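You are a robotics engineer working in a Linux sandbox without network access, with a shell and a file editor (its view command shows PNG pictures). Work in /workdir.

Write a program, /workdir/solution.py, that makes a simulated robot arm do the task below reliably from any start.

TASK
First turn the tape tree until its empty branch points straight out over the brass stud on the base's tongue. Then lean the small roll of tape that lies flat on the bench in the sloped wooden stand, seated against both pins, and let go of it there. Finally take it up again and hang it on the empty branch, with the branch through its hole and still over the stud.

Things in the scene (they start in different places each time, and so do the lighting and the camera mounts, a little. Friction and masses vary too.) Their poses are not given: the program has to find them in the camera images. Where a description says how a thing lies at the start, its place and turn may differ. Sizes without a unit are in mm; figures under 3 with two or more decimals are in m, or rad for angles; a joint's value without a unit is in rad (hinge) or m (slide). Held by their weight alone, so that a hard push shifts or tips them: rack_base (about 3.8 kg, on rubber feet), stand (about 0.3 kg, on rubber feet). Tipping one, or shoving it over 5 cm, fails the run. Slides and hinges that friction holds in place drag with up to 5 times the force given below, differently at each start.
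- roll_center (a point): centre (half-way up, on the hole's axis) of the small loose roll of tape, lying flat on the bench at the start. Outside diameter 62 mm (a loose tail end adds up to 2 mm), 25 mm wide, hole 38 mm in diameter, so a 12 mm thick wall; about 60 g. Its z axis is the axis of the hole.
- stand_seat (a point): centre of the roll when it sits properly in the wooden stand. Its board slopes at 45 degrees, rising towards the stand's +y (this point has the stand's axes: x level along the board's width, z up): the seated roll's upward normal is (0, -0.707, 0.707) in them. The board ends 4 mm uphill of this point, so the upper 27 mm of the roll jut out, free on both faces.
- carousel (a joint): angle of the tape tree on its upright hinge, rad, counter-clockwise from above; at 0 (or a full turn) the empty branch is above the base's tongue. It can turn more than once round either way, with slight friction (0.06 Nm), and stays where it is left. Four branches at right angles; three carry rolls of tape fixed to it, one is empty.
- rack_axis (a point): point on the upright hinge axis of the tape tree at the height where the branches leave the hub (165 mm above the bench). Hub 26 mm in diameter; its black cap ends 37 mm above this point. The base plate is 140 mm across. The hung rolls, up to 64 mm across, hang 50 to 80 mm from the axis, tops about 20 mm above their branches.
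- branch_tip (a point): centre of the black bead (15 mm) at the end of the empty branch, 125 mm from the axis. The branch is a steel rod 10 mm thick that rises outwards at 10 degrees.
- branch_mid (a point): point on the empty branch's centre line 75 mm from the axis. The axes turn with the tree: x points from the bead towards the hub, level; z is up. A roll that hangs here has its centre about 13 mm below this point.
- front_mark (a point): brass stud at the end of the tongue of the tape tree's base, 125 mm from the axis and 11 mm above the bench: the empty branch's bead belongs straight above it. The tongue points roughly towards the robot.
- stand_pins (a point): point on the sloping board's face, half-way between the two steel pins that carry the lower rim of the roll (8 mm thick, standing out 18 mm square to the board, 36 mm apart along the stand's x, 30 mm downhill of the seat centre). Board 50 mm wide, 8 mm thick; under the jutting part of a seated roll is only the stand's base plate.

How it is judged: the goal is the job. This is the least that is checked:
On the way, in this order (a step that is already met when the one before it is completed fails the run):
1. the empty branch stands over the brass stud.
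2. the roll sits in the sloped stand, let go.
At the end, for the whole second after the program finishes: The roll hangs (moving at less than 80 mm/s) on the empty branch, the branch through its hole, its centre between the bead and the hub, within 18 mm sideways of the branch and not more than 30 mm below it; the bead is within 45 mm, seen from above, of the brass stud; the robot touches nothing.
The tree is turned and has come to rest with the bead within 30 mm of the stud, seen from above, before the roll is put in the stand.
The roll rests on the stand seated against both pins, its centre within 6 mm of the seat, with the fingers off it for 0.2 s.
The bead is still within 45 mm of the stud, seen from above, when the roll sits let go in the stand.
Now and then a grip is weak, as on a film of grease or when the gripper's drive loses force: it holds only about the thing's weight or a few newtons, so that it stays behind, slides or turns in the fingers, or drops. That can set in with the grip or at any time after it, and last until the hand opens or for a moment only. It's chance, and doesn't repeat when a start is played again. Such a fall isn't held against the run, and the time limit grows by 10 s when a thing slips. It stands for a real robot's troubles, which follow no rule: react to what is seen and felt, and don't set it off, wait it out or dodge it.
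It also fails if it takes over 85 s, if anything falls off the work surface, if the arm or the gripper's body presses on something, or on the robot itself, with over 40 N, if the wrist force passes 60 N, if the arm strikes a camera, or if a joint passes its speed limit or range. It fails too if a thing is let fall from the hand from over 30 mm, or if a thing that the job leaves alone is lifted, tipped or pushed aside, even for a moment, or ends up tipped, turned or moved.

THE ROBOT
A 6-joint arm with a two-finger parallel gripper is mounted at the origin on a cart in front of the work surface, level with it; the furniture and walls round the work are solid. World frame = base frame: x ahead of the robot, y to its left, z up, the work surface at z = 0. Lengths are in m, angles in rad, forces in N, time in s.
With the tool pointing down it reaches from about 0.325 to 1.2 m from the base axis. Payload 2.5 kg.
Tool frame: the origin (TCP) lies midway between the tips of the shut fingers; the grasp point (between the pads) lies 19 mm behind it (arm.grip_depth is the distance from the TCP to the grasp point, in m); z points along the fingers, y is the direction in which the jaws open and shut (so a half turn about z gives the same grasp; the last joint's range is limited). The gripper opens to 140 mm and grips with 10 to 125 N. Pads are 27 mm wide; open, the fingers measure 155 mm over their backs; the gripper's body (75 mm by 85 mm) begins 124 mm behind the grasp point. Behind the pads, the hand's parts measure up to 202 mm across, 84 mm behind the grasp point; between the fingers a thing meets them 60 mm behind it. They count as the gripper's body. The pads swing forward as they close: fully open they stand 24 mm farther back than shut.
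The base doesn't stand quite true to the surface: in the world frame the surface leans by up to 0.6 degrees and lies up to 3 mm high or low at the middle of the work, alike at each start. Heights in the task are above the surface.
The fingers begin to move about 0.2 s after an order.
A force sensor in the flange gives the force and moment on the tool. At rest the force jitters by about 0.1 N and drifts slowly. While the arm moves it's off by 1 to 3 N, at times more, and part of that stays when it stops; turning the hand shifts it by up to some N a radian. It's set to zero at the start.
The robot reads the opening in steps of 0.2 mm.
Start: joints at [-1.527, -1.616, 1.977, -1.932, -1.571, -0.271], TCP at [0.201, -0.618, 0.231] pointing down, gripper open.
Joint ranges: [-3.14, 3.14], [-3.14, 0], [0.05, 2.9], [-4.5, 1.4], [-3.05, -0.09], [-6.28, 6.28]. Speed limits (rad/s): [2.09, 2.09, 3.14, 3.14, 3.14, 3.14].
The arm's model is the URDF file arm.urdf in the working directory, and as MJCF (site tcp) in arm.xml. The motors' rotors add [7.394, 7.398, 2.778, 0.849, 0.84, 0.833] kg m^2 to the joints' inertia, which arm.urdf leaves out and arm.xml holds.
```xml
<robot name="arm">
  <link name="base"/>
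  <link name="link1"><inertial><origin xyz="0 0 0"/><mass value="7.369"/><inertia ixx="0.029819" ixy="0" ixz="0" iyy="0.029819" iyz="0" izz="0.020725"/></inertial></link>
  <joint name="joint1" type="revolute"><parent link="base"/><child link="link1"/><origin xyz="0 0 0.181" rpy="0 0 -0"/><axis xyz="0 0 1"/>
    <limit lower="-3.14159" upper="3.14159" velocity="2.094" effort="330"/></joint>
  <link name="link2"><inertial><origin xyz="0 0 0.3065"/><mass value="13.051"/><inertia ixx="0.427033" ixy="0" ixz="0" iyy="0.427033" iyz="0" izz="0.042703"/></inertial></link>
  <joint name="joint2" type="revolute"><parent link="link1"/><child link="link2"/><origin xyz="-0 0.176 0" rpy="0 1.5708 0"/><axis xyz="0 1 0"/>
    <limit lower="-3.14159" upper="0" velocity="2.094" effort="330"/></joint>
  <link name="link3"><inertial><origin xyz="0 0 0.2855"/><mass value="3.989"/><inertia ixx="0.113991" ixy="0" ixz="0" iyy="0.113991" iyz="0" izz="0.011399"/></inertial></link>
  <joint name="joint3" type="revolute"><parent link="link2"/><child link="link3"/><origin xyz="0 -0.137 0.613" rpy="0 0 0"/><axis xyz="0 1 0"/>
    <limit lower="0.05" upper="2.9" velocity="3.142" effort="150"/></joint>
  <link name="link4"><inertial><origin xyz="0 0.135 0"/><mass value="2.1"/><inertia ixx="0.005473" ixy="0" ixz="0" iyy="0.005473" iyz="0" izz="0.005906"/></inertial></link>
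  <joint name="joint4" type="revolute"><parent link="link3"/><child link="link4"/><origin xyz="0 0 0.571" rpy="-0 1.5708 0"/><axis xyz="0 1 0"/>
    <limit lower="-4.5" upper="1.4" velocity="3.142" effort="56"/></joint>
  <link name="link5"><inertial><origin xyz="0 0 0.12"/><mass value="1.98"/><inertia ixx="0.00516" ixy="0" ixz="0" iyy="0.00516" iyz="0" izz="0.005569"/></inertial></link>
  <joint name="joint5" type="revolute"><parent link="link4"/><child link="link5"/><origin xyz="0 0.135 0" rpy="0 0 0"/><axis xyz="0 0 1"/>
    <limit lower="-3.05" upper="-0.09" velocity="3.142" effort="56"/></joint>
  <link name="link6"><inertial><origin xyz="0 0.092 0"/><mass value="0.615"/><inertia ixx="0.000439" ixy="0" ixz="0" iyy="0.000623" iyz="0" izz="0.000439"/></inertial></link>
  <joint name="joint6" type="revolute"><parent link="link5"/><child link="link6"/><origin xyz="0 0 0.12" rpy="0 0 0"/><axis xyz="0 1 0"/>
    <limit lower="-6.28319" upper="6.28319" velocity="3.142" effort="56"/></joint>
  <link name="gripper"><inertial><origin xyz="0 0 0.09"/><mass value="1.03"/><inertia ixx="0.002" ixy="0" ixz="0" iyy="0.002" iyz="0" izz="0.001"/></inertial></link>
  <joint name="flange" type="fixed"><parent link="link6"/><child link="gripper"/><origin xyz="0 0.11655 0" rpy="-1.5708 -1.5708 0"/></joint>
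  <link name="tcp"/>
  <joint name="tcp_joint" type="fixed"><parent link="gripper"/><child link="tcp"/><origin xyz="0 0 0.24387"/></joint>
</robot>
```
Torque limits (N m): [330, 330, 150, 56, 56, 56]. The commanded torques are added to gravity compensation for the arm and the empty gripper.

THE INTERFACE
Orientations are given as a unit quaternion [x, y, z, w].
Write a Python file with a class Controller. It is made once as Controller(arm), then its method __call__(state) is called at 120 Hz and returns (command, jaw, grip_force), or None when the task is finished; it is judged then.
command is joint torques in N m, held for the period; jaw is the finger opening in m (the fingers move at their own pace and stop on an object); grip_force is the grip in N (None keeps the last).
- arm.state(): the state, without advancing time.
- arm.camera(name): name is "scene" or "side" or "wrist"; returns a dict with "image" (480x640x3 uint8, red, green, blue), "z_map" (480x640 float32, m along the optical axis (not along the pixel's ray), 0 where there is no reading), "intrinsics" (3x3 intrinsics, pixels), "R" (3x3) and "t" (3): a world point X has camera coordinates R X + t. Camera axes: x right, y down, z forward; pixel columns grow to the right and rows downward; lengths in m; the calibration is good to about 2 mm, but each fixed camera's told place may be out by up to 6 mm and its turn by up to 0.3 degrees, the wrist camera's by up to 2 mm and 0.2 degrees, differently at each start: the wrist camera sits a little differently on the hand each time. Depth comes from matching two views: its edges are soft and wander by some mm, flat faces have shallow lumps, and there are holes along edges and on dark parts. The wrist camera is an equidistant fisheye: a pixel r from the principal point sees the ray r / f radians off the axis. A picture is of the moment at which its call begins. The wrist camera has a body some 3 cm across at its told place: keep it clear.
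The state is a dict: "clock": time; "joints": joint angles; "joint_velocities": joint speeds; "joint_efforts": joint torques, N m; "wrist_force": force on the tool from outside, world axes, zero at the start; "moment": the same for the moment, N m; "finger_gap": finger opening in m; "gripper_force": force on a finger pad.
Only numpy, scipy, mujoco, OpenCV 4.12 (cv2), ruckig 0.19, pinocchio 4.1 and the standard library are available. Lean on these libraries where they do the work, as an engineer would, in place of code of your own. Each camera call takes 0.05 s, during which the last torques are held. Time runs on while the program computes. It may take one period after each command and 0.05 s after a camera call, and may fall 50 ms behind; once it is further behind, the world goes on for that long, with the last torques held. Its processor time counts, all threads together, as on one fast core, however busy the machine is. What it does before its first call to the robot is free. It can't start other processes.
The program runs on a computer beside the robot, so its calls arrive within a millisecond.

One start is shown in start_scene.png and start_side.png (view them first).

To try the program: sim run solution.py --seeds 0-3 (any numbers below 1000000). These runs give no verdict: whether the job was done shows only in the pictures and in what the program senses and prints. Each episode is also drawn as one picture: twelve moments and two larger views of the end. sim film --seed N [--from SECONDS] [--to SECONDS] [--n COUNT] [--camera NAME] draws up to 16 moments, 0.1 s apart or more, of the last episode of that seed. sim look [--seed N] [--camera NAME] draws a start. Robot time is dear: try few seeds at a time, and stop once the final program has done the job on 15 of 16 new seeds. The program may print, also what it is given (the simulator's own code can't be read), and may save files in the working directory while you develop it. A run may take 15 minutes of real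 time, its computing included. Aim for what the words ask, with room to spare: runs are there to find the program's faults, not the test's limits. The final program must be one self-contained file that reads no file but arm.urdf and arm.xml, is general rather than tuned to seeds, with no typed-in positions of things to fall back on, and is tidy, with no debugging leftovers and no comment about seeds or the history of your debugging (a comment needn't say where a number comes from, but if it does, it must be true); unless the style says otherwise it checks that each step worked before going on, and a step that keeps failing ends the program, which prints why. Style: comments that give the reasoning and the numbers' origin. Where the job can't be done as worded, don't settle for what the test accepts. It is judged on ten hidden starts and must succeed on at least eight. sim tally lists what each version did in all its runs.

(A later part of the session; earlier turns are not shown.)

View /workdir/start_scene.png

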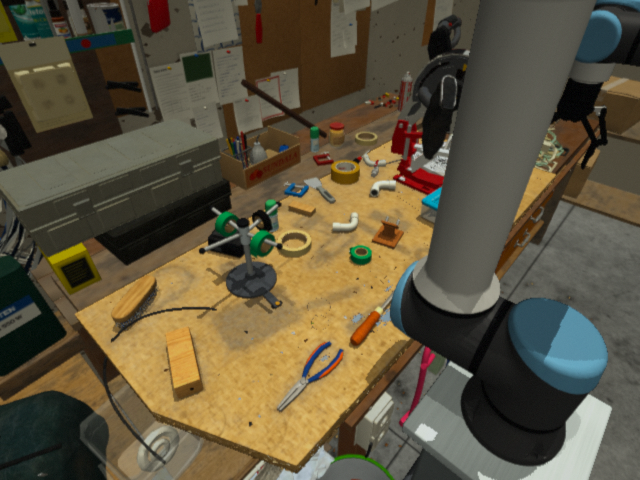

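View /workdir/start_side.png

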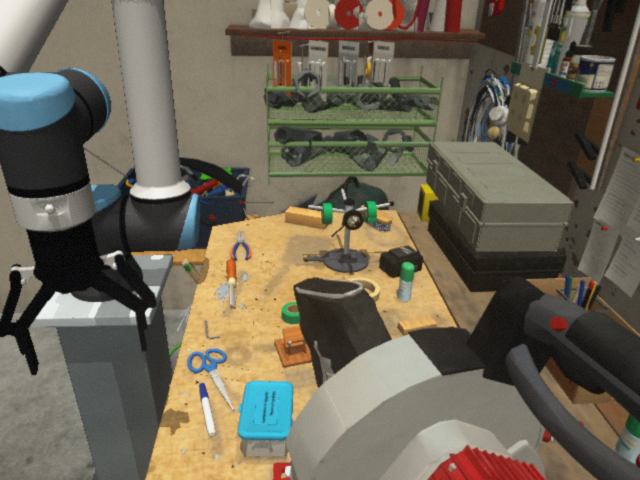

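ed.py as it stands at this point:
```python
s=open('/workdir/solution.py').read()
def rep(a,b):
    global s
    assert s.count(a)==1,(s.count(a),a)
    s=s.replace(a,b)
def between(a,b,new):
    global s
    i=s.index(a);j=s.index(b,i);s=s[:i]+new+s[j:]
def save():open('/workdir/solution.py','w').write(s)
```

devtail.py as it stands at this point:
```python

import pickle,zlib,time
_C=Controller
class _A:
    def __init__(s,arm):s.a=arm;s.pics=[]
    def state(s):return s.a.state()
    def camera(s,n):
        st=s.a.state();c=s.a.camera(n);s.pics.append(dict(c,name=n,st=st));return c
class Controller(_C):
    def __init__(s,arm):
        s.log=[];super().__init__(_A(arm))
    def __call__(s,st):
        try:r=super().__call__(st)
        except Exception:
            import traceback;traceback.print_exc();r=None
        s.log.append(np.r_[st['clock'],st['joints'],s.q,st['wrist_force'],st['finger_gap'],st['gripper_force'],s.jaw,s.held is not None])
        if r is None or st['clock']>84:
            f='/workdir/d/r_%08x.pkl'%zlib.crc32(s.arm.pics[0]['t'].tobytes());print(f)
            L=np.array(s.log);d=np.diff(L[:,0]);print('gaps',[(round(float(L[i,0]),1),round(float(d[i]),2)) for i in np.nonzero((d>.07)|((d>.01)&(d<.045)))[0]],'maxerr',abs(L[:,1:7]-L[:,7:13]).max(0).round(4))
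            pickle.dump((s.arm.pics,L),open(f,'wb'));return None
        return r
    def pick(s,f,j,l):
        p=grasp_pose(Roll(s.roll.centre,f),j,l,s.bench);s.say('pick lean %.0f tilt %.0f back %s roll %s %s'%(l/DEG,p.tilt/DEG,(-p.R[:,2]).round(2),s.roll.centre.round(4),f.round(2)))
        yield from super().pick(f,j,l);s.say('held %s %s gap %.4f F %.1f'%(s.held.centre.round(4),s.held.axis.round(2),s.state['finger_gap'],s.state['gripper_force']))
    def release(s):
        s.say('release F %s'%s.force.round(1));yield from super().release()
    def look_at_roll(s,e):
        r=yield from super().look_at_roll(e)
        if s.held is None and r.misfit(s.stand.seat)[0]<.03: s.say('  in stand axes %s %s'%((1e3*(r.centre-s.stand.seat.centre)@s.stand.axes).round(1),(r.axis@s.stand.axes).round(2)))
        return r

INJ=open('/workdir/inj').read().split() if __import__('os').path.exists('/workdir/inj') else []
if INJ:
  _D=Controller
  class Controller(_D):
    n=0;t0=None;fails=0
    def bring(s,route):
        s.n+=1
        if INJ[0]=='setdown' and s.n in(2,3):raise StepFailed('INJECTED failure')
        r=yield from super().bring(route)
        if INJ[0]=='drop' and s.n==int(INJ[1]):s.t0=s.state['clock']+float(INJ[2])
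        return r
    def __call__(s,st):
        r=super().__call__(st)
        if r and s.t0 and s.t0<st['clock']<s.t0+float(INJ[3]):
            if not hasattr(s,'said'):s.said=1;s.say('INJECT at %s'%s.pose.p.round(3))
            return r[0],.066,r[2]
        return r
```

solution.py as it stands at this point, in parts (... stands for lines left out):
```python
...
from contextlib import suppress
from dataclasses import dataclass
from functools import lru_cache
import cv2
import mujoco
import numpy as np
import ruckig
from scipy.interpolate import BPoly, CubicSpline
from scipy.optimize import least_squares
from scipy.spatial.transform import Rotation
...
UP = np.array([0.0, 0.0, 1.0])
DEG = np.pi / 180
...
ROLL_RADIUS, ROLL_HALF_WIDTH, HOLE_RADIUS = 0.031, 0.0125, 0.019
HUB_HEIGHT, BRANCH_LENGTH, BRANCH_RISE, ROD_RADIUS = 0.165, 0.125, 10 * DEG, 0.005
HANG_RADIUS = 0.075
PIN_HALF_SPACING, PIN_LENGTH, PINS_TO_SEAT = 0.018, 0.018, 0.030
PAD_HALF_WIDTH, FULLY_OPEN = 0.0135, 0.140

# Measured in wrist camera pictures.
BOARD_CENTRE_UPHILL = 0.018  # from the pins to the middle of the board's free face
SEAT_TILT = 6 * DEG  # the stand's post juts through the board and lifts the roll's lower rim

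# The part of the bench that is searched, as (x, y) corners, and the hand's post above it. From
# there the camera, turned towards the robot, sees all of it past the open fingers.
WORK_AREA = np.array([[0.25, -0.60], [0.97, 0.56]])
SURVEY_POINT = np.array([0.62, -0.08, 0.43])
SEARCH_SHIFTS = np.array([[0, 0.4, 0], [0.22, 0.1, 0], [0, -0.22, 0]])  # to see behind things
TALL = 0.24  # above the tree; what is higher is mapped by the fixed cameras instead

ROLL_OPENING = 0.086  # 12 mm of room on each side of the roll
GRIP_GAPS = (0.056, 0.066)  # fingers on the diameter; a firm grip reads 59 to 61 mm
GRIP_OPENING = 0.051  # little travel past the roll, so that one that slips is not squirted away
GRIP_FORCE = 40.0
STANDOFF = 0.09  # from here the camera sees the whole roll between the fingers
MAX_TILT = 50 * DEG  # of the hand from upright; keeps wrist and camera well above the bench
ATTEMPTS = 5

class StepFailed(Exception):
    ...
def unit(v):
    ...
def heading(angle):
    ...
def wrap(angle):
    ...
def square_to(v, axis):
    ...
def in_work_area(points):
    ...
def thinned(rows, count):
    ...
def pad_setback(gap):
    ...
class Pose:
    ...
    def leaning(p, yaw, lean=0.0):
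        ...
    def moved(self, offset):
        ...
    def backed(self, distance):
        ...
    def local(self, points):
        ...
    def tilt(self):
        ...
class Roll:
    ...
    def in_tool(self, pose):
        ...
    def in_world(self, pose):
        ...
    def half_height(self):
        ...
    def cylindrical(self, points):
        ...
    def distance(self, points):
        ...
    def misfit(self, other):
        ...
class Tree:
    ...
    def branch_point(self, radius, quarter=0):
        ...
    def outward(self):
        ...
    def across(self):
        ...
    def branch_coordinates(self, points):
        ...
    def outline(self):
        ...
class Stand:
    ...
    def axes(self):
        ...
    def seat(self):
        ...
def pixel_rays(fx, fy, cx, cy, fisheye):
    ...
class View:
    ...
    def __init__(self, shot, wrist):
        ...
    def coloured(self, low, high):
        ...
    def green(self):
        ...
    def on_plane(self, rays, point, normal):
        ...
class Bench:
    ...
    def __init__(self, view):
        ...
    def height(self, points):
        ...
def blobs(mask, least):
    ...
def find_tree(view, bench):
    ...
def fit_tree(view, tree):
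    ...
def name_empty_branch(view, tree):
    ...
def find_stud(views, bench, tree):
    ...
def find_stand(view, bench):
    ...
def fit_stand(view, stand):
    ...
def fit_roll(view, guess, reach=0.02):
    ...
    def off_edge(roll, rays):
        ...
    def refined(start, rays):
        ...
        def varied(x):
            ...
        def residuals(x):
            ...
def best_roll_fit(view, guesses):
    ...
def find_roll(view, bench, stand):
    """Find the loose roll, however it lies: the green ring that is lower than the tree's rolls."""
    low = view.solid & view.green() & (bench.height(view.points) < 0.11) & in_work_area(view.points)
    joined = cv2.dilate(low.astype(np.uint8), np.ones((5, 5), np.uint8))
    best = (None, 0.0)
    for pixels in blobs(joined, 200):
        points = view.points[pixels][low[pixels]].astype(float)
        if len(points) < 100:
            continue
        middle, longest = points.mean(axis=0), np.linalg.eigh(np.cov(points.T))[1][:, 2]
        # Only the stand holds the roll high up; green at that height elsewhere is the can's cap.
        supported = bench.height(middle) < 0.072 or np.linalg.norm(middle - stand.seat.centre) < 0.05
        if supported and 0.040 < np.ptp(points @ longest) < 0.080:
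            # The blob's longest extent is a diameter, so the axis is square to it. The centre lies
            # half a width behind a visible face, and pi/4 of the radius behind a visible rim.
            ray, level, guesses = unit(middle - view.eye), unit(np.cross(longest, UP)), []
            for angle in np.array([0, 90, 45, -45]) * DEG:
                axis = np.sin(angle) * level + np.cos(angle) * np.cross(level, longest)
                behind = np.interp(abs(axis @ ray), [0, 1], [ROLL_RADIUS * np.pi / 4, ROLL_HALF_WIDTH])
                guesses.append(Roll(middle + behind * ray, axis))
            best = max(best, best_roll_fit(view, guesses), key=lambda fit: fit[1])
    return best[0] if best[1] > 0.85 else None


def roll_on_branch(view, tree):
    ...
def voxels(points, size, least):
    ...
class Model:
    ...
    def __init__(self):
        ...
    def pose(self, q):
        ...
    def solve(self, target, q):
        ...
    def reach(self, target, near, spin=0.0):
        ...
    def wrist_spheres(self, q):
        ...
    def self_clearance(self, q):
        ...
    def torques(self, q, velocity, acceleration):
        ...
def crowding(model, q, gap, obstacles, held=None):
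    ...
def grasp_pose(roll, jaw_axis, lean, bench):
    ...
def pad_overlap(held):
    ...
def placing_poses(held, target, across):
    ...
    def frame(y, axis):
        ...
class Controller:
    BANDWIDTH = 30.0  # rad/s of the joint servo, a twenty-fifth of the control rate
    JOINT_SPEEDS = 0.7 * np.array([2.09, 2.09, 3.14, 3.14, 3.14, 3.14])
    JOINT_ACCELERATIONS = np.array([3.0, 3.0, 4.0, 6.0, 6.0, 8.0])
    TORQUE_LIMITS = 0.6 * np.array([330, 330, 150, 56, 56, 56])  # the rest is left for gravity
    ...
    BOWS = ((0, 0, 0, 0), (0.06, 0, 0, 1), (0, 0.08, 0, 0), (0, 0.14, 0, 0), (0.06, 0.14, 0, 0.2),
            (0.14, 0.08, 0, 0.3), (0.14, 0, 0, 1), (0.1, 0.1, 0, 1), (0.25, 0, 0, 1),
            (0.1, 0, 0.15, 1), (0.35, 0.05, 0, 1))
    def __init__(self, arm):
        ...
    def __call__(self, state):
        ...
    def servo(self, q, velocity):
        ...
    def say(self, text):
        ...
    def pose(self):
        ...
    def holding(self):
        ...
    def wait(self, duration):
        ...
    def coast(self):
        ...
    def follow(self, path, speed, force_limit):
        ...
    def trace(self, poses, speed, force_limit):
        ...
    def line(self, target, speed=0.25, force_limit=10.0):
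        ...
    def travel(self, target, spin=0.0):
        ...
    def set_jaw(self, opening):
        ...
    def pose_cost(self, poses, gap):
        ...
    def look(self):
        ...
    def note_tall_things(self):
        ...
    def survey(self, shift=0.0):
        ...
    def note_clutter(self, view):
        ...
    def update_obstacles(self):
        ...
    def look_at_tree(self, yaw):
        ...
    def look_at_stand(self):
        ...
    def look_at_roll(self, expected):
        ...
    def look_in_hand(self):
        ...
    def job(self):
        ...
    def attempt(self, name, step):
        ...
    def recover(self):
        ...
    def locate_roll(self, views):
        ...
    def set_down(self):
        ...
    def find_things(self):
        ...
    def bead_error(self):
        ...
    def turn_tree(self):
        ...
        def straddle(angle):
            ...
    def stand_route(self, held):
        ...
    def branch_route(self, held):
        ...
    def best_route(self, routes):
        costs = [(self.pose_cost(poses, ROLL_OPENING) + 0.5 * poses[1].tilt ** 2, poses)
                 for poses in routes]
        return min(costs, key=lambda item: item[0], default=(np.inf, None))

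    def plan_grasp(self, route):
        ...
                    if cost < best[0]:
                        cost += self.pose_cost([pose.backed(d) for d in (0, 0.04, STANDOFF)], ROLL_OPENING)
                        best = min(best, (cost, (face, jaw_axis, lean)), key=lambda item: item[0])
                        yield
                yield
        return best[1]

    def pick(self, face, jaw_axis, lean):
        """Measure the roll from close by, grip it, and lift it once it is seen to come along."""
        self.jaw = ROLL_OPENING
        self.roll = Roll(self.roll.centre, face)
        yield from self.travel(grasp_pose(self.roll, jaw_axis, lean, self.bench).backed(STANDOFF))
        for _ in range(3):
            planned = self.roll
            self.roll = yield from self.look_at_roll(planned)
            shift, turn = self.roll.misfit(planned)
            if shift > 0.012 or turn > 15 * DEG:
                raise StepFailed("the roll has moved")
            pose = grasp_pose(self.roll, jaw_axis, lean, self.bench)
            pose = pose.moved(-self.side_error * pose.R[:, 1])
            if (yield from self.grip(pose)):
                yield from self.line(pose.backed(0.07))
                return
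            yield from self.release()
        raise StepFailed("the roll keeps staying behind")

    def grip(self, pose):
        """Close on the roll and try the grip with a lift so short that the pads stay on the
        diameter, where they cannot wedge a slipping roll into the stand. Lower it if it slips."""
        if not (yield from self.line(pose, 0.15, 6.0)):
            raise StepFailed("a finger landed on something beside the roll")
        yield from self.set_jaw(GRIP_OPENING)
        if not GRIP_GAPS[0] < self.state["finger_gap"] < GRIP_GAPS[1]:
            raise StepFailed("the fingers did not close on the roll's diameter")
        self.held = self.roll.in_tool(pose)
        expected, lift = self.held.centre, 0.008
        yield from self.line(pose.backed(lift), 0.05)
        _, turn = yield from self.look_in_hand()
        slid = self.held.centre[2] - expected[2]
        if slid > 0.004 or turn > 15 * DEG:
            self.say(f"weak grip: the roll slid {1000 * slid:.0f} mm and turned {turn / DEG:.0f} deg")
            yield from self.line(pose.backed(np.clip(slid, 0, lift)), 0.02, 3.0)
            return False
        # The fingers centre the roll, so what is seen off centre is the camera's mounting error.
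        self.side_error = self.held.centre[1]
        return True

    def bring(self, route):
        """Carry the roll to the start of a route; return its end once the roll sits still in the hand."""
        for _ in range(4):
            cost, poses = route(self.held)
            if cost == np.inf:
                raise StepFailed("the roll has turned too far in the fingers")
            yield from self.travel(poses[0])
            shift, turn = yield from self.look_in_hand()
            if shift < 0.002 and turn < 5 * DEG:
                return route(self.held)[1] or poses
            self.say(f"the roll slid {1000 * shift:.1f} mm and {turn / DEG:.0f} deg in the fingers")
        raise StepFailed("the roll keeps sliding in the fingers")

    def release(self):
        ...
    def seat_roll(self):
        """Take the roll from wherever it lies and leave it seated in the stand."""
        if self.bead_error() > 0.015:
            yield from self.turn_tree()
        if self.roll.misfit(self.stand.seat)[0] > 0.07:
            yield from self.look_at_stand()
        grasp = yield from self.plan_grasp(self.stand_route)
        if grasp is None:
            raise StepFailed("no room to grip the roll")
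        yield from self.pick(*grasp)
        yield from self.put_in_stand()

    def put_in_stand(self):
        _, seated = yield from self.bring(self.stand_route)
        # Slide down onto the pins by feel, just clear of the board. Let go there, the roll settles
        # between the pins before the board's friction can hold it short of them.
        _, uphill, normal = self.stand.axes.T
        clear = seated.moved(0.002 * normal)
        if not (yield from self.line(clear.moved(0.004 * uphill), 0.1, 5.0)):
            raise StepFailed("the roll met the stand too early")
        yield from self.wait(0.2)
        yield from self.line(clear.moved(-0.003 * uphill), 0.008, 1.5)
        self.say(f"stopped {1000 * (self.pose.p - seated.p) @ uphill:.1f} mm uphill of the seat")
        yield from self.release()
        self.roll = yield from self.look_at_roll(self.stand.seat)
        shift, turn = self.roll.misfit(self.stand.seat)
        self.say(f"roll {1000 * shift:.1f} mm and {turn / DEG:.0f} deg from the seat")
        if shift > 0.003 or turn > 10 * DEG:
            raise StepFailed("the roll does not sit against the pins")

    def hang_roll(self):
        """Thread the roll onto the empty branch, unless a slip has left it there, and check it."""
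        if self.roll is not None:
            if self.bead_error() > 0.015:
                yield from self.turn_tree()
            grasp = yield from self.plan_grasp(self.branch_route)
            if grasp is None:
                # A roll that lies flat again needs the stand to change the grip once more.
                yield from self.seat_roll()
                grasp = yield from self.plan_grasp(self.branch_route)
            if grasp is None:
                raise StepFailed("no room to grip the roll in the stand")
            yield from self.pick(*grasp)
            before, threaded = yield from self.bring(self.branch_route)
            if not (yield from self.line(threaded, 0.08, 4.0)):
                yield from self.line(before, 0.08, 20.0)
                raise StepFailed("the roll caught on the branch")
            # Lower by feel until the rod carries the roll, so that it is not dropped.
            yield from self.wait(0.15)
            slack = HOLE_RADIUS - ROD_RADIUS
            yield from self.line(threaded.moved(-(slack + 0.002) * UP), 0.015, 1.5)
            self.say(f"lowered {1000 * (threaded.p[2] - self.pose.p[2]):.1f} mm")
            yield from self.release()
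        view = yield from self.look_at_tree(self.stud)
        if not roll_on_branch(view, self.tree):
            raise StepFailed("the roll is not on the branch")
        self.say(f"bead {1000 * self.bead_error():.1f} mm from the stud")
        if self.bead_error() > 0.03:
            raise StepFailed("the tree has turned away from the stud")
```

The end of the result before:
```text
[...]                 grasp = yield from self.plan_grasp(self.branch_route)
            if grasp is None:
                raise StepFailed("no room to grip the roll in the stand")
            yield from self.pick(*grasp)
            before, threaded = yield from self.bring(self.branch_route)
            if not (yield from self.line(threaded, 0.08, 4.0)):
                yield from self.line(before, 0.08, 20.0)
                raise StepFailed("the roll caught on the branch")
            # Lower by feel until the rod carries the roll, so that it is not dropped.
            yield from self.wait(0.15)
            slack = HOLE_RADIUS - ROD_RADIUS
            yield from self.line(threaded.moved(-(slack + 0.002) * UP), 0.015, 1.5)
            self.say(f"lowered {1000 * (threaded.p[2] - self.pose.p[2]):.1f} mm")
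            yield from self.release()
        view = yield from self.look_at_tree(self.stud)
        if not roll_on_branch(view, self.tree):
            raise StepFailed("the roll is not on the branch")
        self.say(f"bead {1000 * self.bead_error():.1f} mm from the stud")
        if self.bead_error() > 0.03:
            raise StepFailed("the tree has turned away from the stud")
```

```bash
cd /workdir; python3 - <<'E'
from ed import *
rep("a firm grip reads 59 to 61 mm","a firm grip reads about 60 mm")
rep("SEAT_TILT = 6 * DEG","SEAT_TILT = 7 * DEG")
rep("best[0] if best[1] > 0.85","best[0] if best[1] > 0.8")
rep('''        costs = [(self.pose_cost(poses, ROLL_OPENING) + 0.5 * poses[1].tilt ** 2, poses)
                 for poses in routes]
''','''        """The route with the most upright hand and most room, the way back out included."""
        costs = [(self.pose_cost([start, end, end.backed(STANDOFF)], ROLL_OPENING) + 0.5 * end.tilt ** 2,
                  (start, end)) for start, end in routes]
''')
between("    def pick(self","    def grip(",'''    def pick(self, route):
        """Grip and lift the roll in a way that suits the route; False if there is no such way."""
        grasp = None
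        for _ in range(4):
            if grasp is None:
                grasp = yield from self.plan_grasp(route)
                if grasp is None:
                    return False
                face, jaw_axis, lean = grasp
                self.jaw, self.roll = ROLL_OPENING, Roll(self.roll.centre, face)
                yield from self.travel(grasp_pose(self.roll, jaw_axis, lean, self.bench).backed(STANDOFF))
            planned = self.roll
            self.roll = yield from self.look_at_roll(planned)
            shift, turn = self.roll.misfit(planned)
            if shift > 0.008 or turn > 12 * DEG:  # too far from what the clearances were checked for
                grasp = None
                self.update_obstacles()
                continue
            pose = grasp_pose(self.roll, jaw_axis, lean, self.bench)
            pose = pose.moved(-self.side_error * pose.R[:, 1])
            if (yield from self.grip(pose)):
                yield from self.line(pose.backed(0.07))
                return True
            yield from self.release()
        raise StepFailed("cannot get a firm grip on the roll")

''')
rep('''        if slid > 0.004 or turn > 15 * DEG:
            self.say(f"weak grip: the roll slid {1000 * slid:.0f} mm and turned {turn / DEG:.0f} deg")
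''','''        if slid > 0.004 or turn > 15 * DEG or self.pad_force < GRIP_FORCE / 2:
            self.say(f"weak grip at {self.pad_force:.0f} N: the roll slid {1000 * slid:.0f} mm "
                     f"and turned {turn / DEG:.0f} deg")
''')
between("    def bring(self","    def release(",'''    def bring(self, route, offset, speed):
        """Carry the roll along a route to an offset from its end, and return that end.

        The last stretch starts only once the roll is seen to sit still in the hand. A touch on it
        means that the roll has slipped since, so the hand goes back and looks again.
        """
        for _ in range(5):
            cost, poses = route(self.held)
            if cost == np.inf:
                raise StepFailed("the roll has turned too far in the fingers")
            start, end = poses
            yield from self.travel(start)
            planned = self.held
            shift, turn = yield from self.look_in_hand()
            if shift > 0.002 or turn > 5 * DEG:
                self.say(f"the roll slid {1000 * shift:.0f} mm and turned {turn / DEG:.0f} deg in the hand")
                continue
            end = end.moved(end.R @ (planned.centre - self.held.centre))
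            if (yield from self.line(end.moved(offset), speed, 4.0)):
                yield from self.wait(0.2)  # for the force reading to settle
                return end
            self.say("the roll touched something on the way in")
            yield from self.line(start, speed, 30.0)
        raise StepFailed("the roll keeps sliding or catching")

''')
between('''        grasp = yield from self.plan_grasp(self.stand_route)''','''        yield from self.line(clear.moved(-0.003''','''        if not (yield from self.pick(self.stand_route)):
            raise StepFailed("no room to grip the roll")
        yield from self.put_in_stand()

    def put_in_stand(self):
        """Slide the roll down onto the pins by feel, 2 mm clear of the board. Let go there, it
        settles between the pins before the board's friction can hold it short of them."""
        _, uphill, normal = self.stand.axes.T
        seated = yield from self.bring(self.stand_route, 0.002 * normal + 0.004 * uphill, 0.08)
''')
rep("self.line(clear.moved(-0.003 * uphill), 0.008, 1.5)","self.line(seated.moved(0.002 * normal - 0.003 * uphill), 0.008, 1.5)")
rep('''        self.say(f"stopped {1000 * (self.pose.p - seated.p) @ uphill:.1f} mm uphill of the seat")
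''','')
between('''            grasp = yield from self.plan_grasp(self.branch_route)''','''            slack =''','''            if not (yield from self.pick(self.branch_route)):
                # A roll that has dropped may need the stand to change the grip once more.
                yield from self.seat_roll()
                if not (yield from self.pick(self.branch_route)):
                    raise StepFailed("no room to grip the roll in the stand")
            threaded = yield from self.bring(self.branch_route, np.zeros(3), 0.08)
            # Lower by feel until the rod carries the roll, so that it is not dropped.
''')
rep('''            self.say(f"lowered {1000 * (threaded.p[2] - self.pose.p[2]):.1f} mm")
''','')
import ed
ed.s=ed.s.replace("def bring(self, route, offset, speed)","def bring(self, route, offset=0.0)").replace("0.004 * uphill, 0.08)","0.004 * uphill)").replace("self.branch_route, np.zeros(3), 0.08)","self.branch_route)").replace("end.moved(offset), speed, 4.0","end.moved(offset), 0.08, 4.0").replace("self.line(start, speed, 30.0)","self.line(start, 0.08, 30.0)")
save()
s=open('devtail.py').read()
a=s.index("    def pick(");b=s.index("    def release")
s=s[:a]+'''    def grip(s,p):
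        s.say('grip tilt %.0f back %s roll %s %s'%(p.tilt/DEG,(-p.R[:,2]).round(2),s.roll.centre.round(4),s.roll.axis.round(2)))
        r=yield from super().grip(p);s.say('held %s %s gap %.4f'%(s.held.centre.round(4),s.held.axis.round(2),s.state['finger_gap']));return r
'''+s[b:]
s=s.replace("pickle.dump((s.arm.pics,L)","pickle.dump((s.arm.pics[:26],L)")
a=s.index("    def bring(");b=s.index("    def __call__",a)
s=s[:a]+'''    def line(s,t,speed=.25,force_limit=10.):
        if speed==.08 and force_limit==4.:
            s.n+=1
            if s.n==int(INJ[1]):s.t0=s.state['clock']+float(INJ[2])
        return (yield from super().line(t,speed,force_limit))
'''+s[b:]
s=s.replace("return r[0],.066,r[2]","return r[0],float(INJ[4]),r[2]")
open('devtail.py','w').write(s)
E
echo "drop 2 0 0.2 .066" > inj; ./go 14;  echo "drop 2 0.7 0.2 .066" > inj; ./go 16;echo "drop 2 1.0 0.2 .066" > inj; ./go 18; echo "drop 2 0.0 0.035 .063" > inj; ./go 19; rm inj
```

```text
seed 14: ran (53.02 s)
  peaks (forces smoothed over 0.04 s; joint_speed as a share of its limit): {'wrist_N': 10.68, 'joint_speed': 0.7}
  printed:
      3.4 s  finding the things: done
     10.1 s  bead 1.1 mm from the stud
     10.1 s  turning the tree: done
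     13.8 s  grip tilt 20 back [-0.3  -0.15  0.94] roll [ 0.5795 -0.0293  0.0104] [ 0. -0.  1.]
     15.6 s  held [-0.003  -0.0004 -0.0072] [ 0.34  0.   -0.94] gap 0.0595
     19.1 s  release F [-0.2  1.7  0.6]
     20.4 s    in stand axes [0.2 0.1 0.6] [-0.    0.13  0.99]
     20.4 s  roll 0.6 mm and 1 deg from the seat
     20.4 s  seating the roll: done
     22.0 s    in stand axes [ 0.2 -0.5 -0.3] [-0.    0.14  0.99]
     22.0 s  grip tilt 33 back [-0.12  0.53  0.84] roll [ 0.5959 -0.2002  0.0707] [ 0.13 -0.59  0.8 ]
     23.8 s  held [-0.0011 -0.0003 -0.0238] [ 0.94  0.   -0.33] gap 0.0602
     25.8 s  INJECT at [0.443 0.058 0.172]
     26.2 s  hanging the roll: the roll slipped out of the fingers
     34.9 s  grip tilt 0 back [ 0. -0.  1.] roll [0.3886 0.0419 0.0118] [ 0. -0.  1.]
     36.5 s  held [ 0.0002 -0.0002 -0.0107] [-0. -0. -1.] gap 0.0592
     40.1 s  release F [-0.6  1.8  0.8]
     41.4 s    in stand axes [ 0.1 -0.1  1. ] [0.   0.13 0.99]
     41.4 s  roll 1.0 mm and 1 deg from the seat
     43.0 s    in stand axes [ 0.  -0.3 -0.1] [-0.    0.14  0.99]
     43.0 s  grip tilt 23 back [-0.09  0.38  0.92] roll [ 0.5959 -0.2002  0.071 ] [ 0.13 -0.59  0.8 ]
     44.8 s  held [-0.0007 -0.0006 -0.0238] [ 0.87 -0.   -0.49] gap 0.0599
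     49.5 s  release F [0.3 0.6 1.8]
     51.7 s  bead 1.1 mm from the stud
     51.7 s  hanging the roll: done
    /workdir/d/r_a7d47aee.pkl
    gaps [] maxerr [0.0005 0.0006 0.0007 0.001  0.0008 0.0015]
seed 14 drawn, picture: /workdir/pics/film_38_14.png
1 run
seed 16: ran (29.48 s, 0.05 s of it while the program computed)
  peaks (forces smoothed over 0.04 s; joint_speed as a share of its limit): {'wrist_N': 8.13, 'joint_speed': 0.7}
  printed:
      3.6 s  finding the things: done
      9.4 s  bead 0.8 mm from the stud
      9.4 s  turning the tree: done
     13.0 s  grip tilt 20 back [-0.26  0.22  0.94] roll [ 0.5051 -0.1565  0.0105] [ 0.01 -0.    1.  ]
     14.9 s  held [-0.0027 -0.001  -0.0075] [ 0.34  0.   -0.94] gap 0.0592
     18.5 s  release F [-0.8  0.9 -0.3]
     19.8 s    in stand axes [-0.5 -0.6  0.7] [0.   0.13 0.99]
     19.8 s  roll 1.1 mm and 0 deg from the seat
     19.8 s  seating the roll: done
     21.4 s    in stand axes [-0.6 -0.7 -0.4] [0.   0.13 0.99]
     21.4 s  grip tilt 23 back [-0.17  0.35  0.92] roll [ 0.5805 -0.3063  0.0707] [ 0.26 -0.55  0.8 ]
     23.2 s  held [-0.0005 -0.0009 -0.0242] [ 0.87 -0.   -0.5 ] gap 0.0600
     26.7 s  INJECT at [0.523 0.19  0.165]
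     27.1 s  hanging the roll: the roll slipped out of the fingers
     27.4 s  hanging the roll: no clear way for the hand
     27.6 s  hanging the roll: no clear way for the hand
     27.9 s  hanging the roll: no clear way for the hand
     28.2 s  hanging the roll: no clear way for the hand
     28.2 s  giving up: hanging the roll failed 5 times, the last because no clear way for the hand
    /workdir/d/r_1e601c89.pkl
    gaps [] maxerr [0.0009 0.0005 0.0008 0.0011 0.0005 0.0029]
seed 16 drawn, picture: /workdir/pics/film_39_16.png
1 run
seed 18: ran (34.56 s)
  peaks (forces smoothed over 0.04 s; joint_speed as a share of its limit): {'wrist_N': 7.44, 'joint_speed': 0.7}
  printed:
      3.5 s  finding the things: done
      9.2 s  bead 0.1 mm from the stud
      9.2 s  turning the tree: done
     13.8 s  grip tilt 20 back [-0.15  0.3   0.94] roll [ 0.4514 -0.03    0.0109] [ 0. -0.  1.]
     15.7 s  held [-0.0028 -0.0002 -0.0081] [ 0.34 -0.   -0.94] gap 0.0590
     19.0 s  release F [-0.3  1.1  0.9]
     20.4 s    in stand axes [0.1 0.  0.5] [0.   0.13 0.99]
     20.4 s  roll 0.5 mm and 0 deg from the seat
     20.4 s  seating the roll: done
     21.9 s    in stand axes [ 0.1 -0.4 -0.5] [0.   0.14 0.99]
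     21.9 s  grip tilt 23 back [-0.22  0.32  0.92] roll [ 0.6652 -0.1938  0.0707] [ 0.35 -0.49  0.8 ]
     23.7 s  held [-0.0005 -0.0002 -0.0243] [ 0.87  0.   -0.5 ] gap 0.0599
     28.4 s  INJECT at [0.474 0.217 0.161]
     28.8 s  hanging the roll: the roll slipped out of the fingers
     33.3 s  bead 0.1 mm from the stud
     33.3 s  hanging the roll: done
    /workdir/d/r_e121a98e.pkl
    gaps [] maxerr [0.0005 0.0005 0.0007 0.0011 0.0007 0.0015]
seed 18 drawn, picture: /workdir/pics/film_40_18.png
1 run
seed 19: ran (36.1 s, 0.06 s of it while the program computed)
  peaks (forces smoothed over 0.04 s; joint_speed as a share of its limit): {'wrist_N': 7.14, 'joint_speed': 0.7}
  printed:
      3.5 s  finding the things: done
     11.8 s  bead 2.0 mm from the stud
     11.8 s  turning the tree: done
     16.8 s  grip tilt 30 back [-0.14  0.48  0.87] roll [ 0.469  -0.0211  0.0102] [ 0. -0.  1.]
     18.6 s  held [-0.005  -0.0019 -0.007 ] [ 0.5   0.   -0.87] gap 0.0593
     23.0 s  release F [0.7 1.5 0.1]
     24.3 s    in stand axes [0.3 0.  0.5] [0.   0.13 0.99]
     24.3 s  roll 0.6 mm and 1 deg from the seat
     24.3 s  seating the roll: done
     25.8 s    in stand axes [ 0.1 -0.3  0.6] [0.01 0.14 0.99]
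     25.8 s  grip tilt 23 back [-0.06  0.39  0.92] roll [ 0.5863 -0.3763  0.0699] [ 0.09 -0.59  0.8 ]
     27.6 s  held [-0.0008 -0.0019 -0.0242] [ 0.87  0.   -0.5 ] gap 0.0602
     30.3 s  INJECT at [0.444 0.194 0.172]
     32.7 s  release F [-0.5 -2.5  1.8]
     34.8 s  bead 2.0 mm from the stud
     34.8 s  hanging the roll: done
    /workdir/d/r_cef4fda3.pkl
    gaps [] maxerr [0.0008 0.0004 0.0006 0.0011 0.001  0.0014]
seed 19 drawn, picture: /workdir/pics/film_41_19.png
1 run
```

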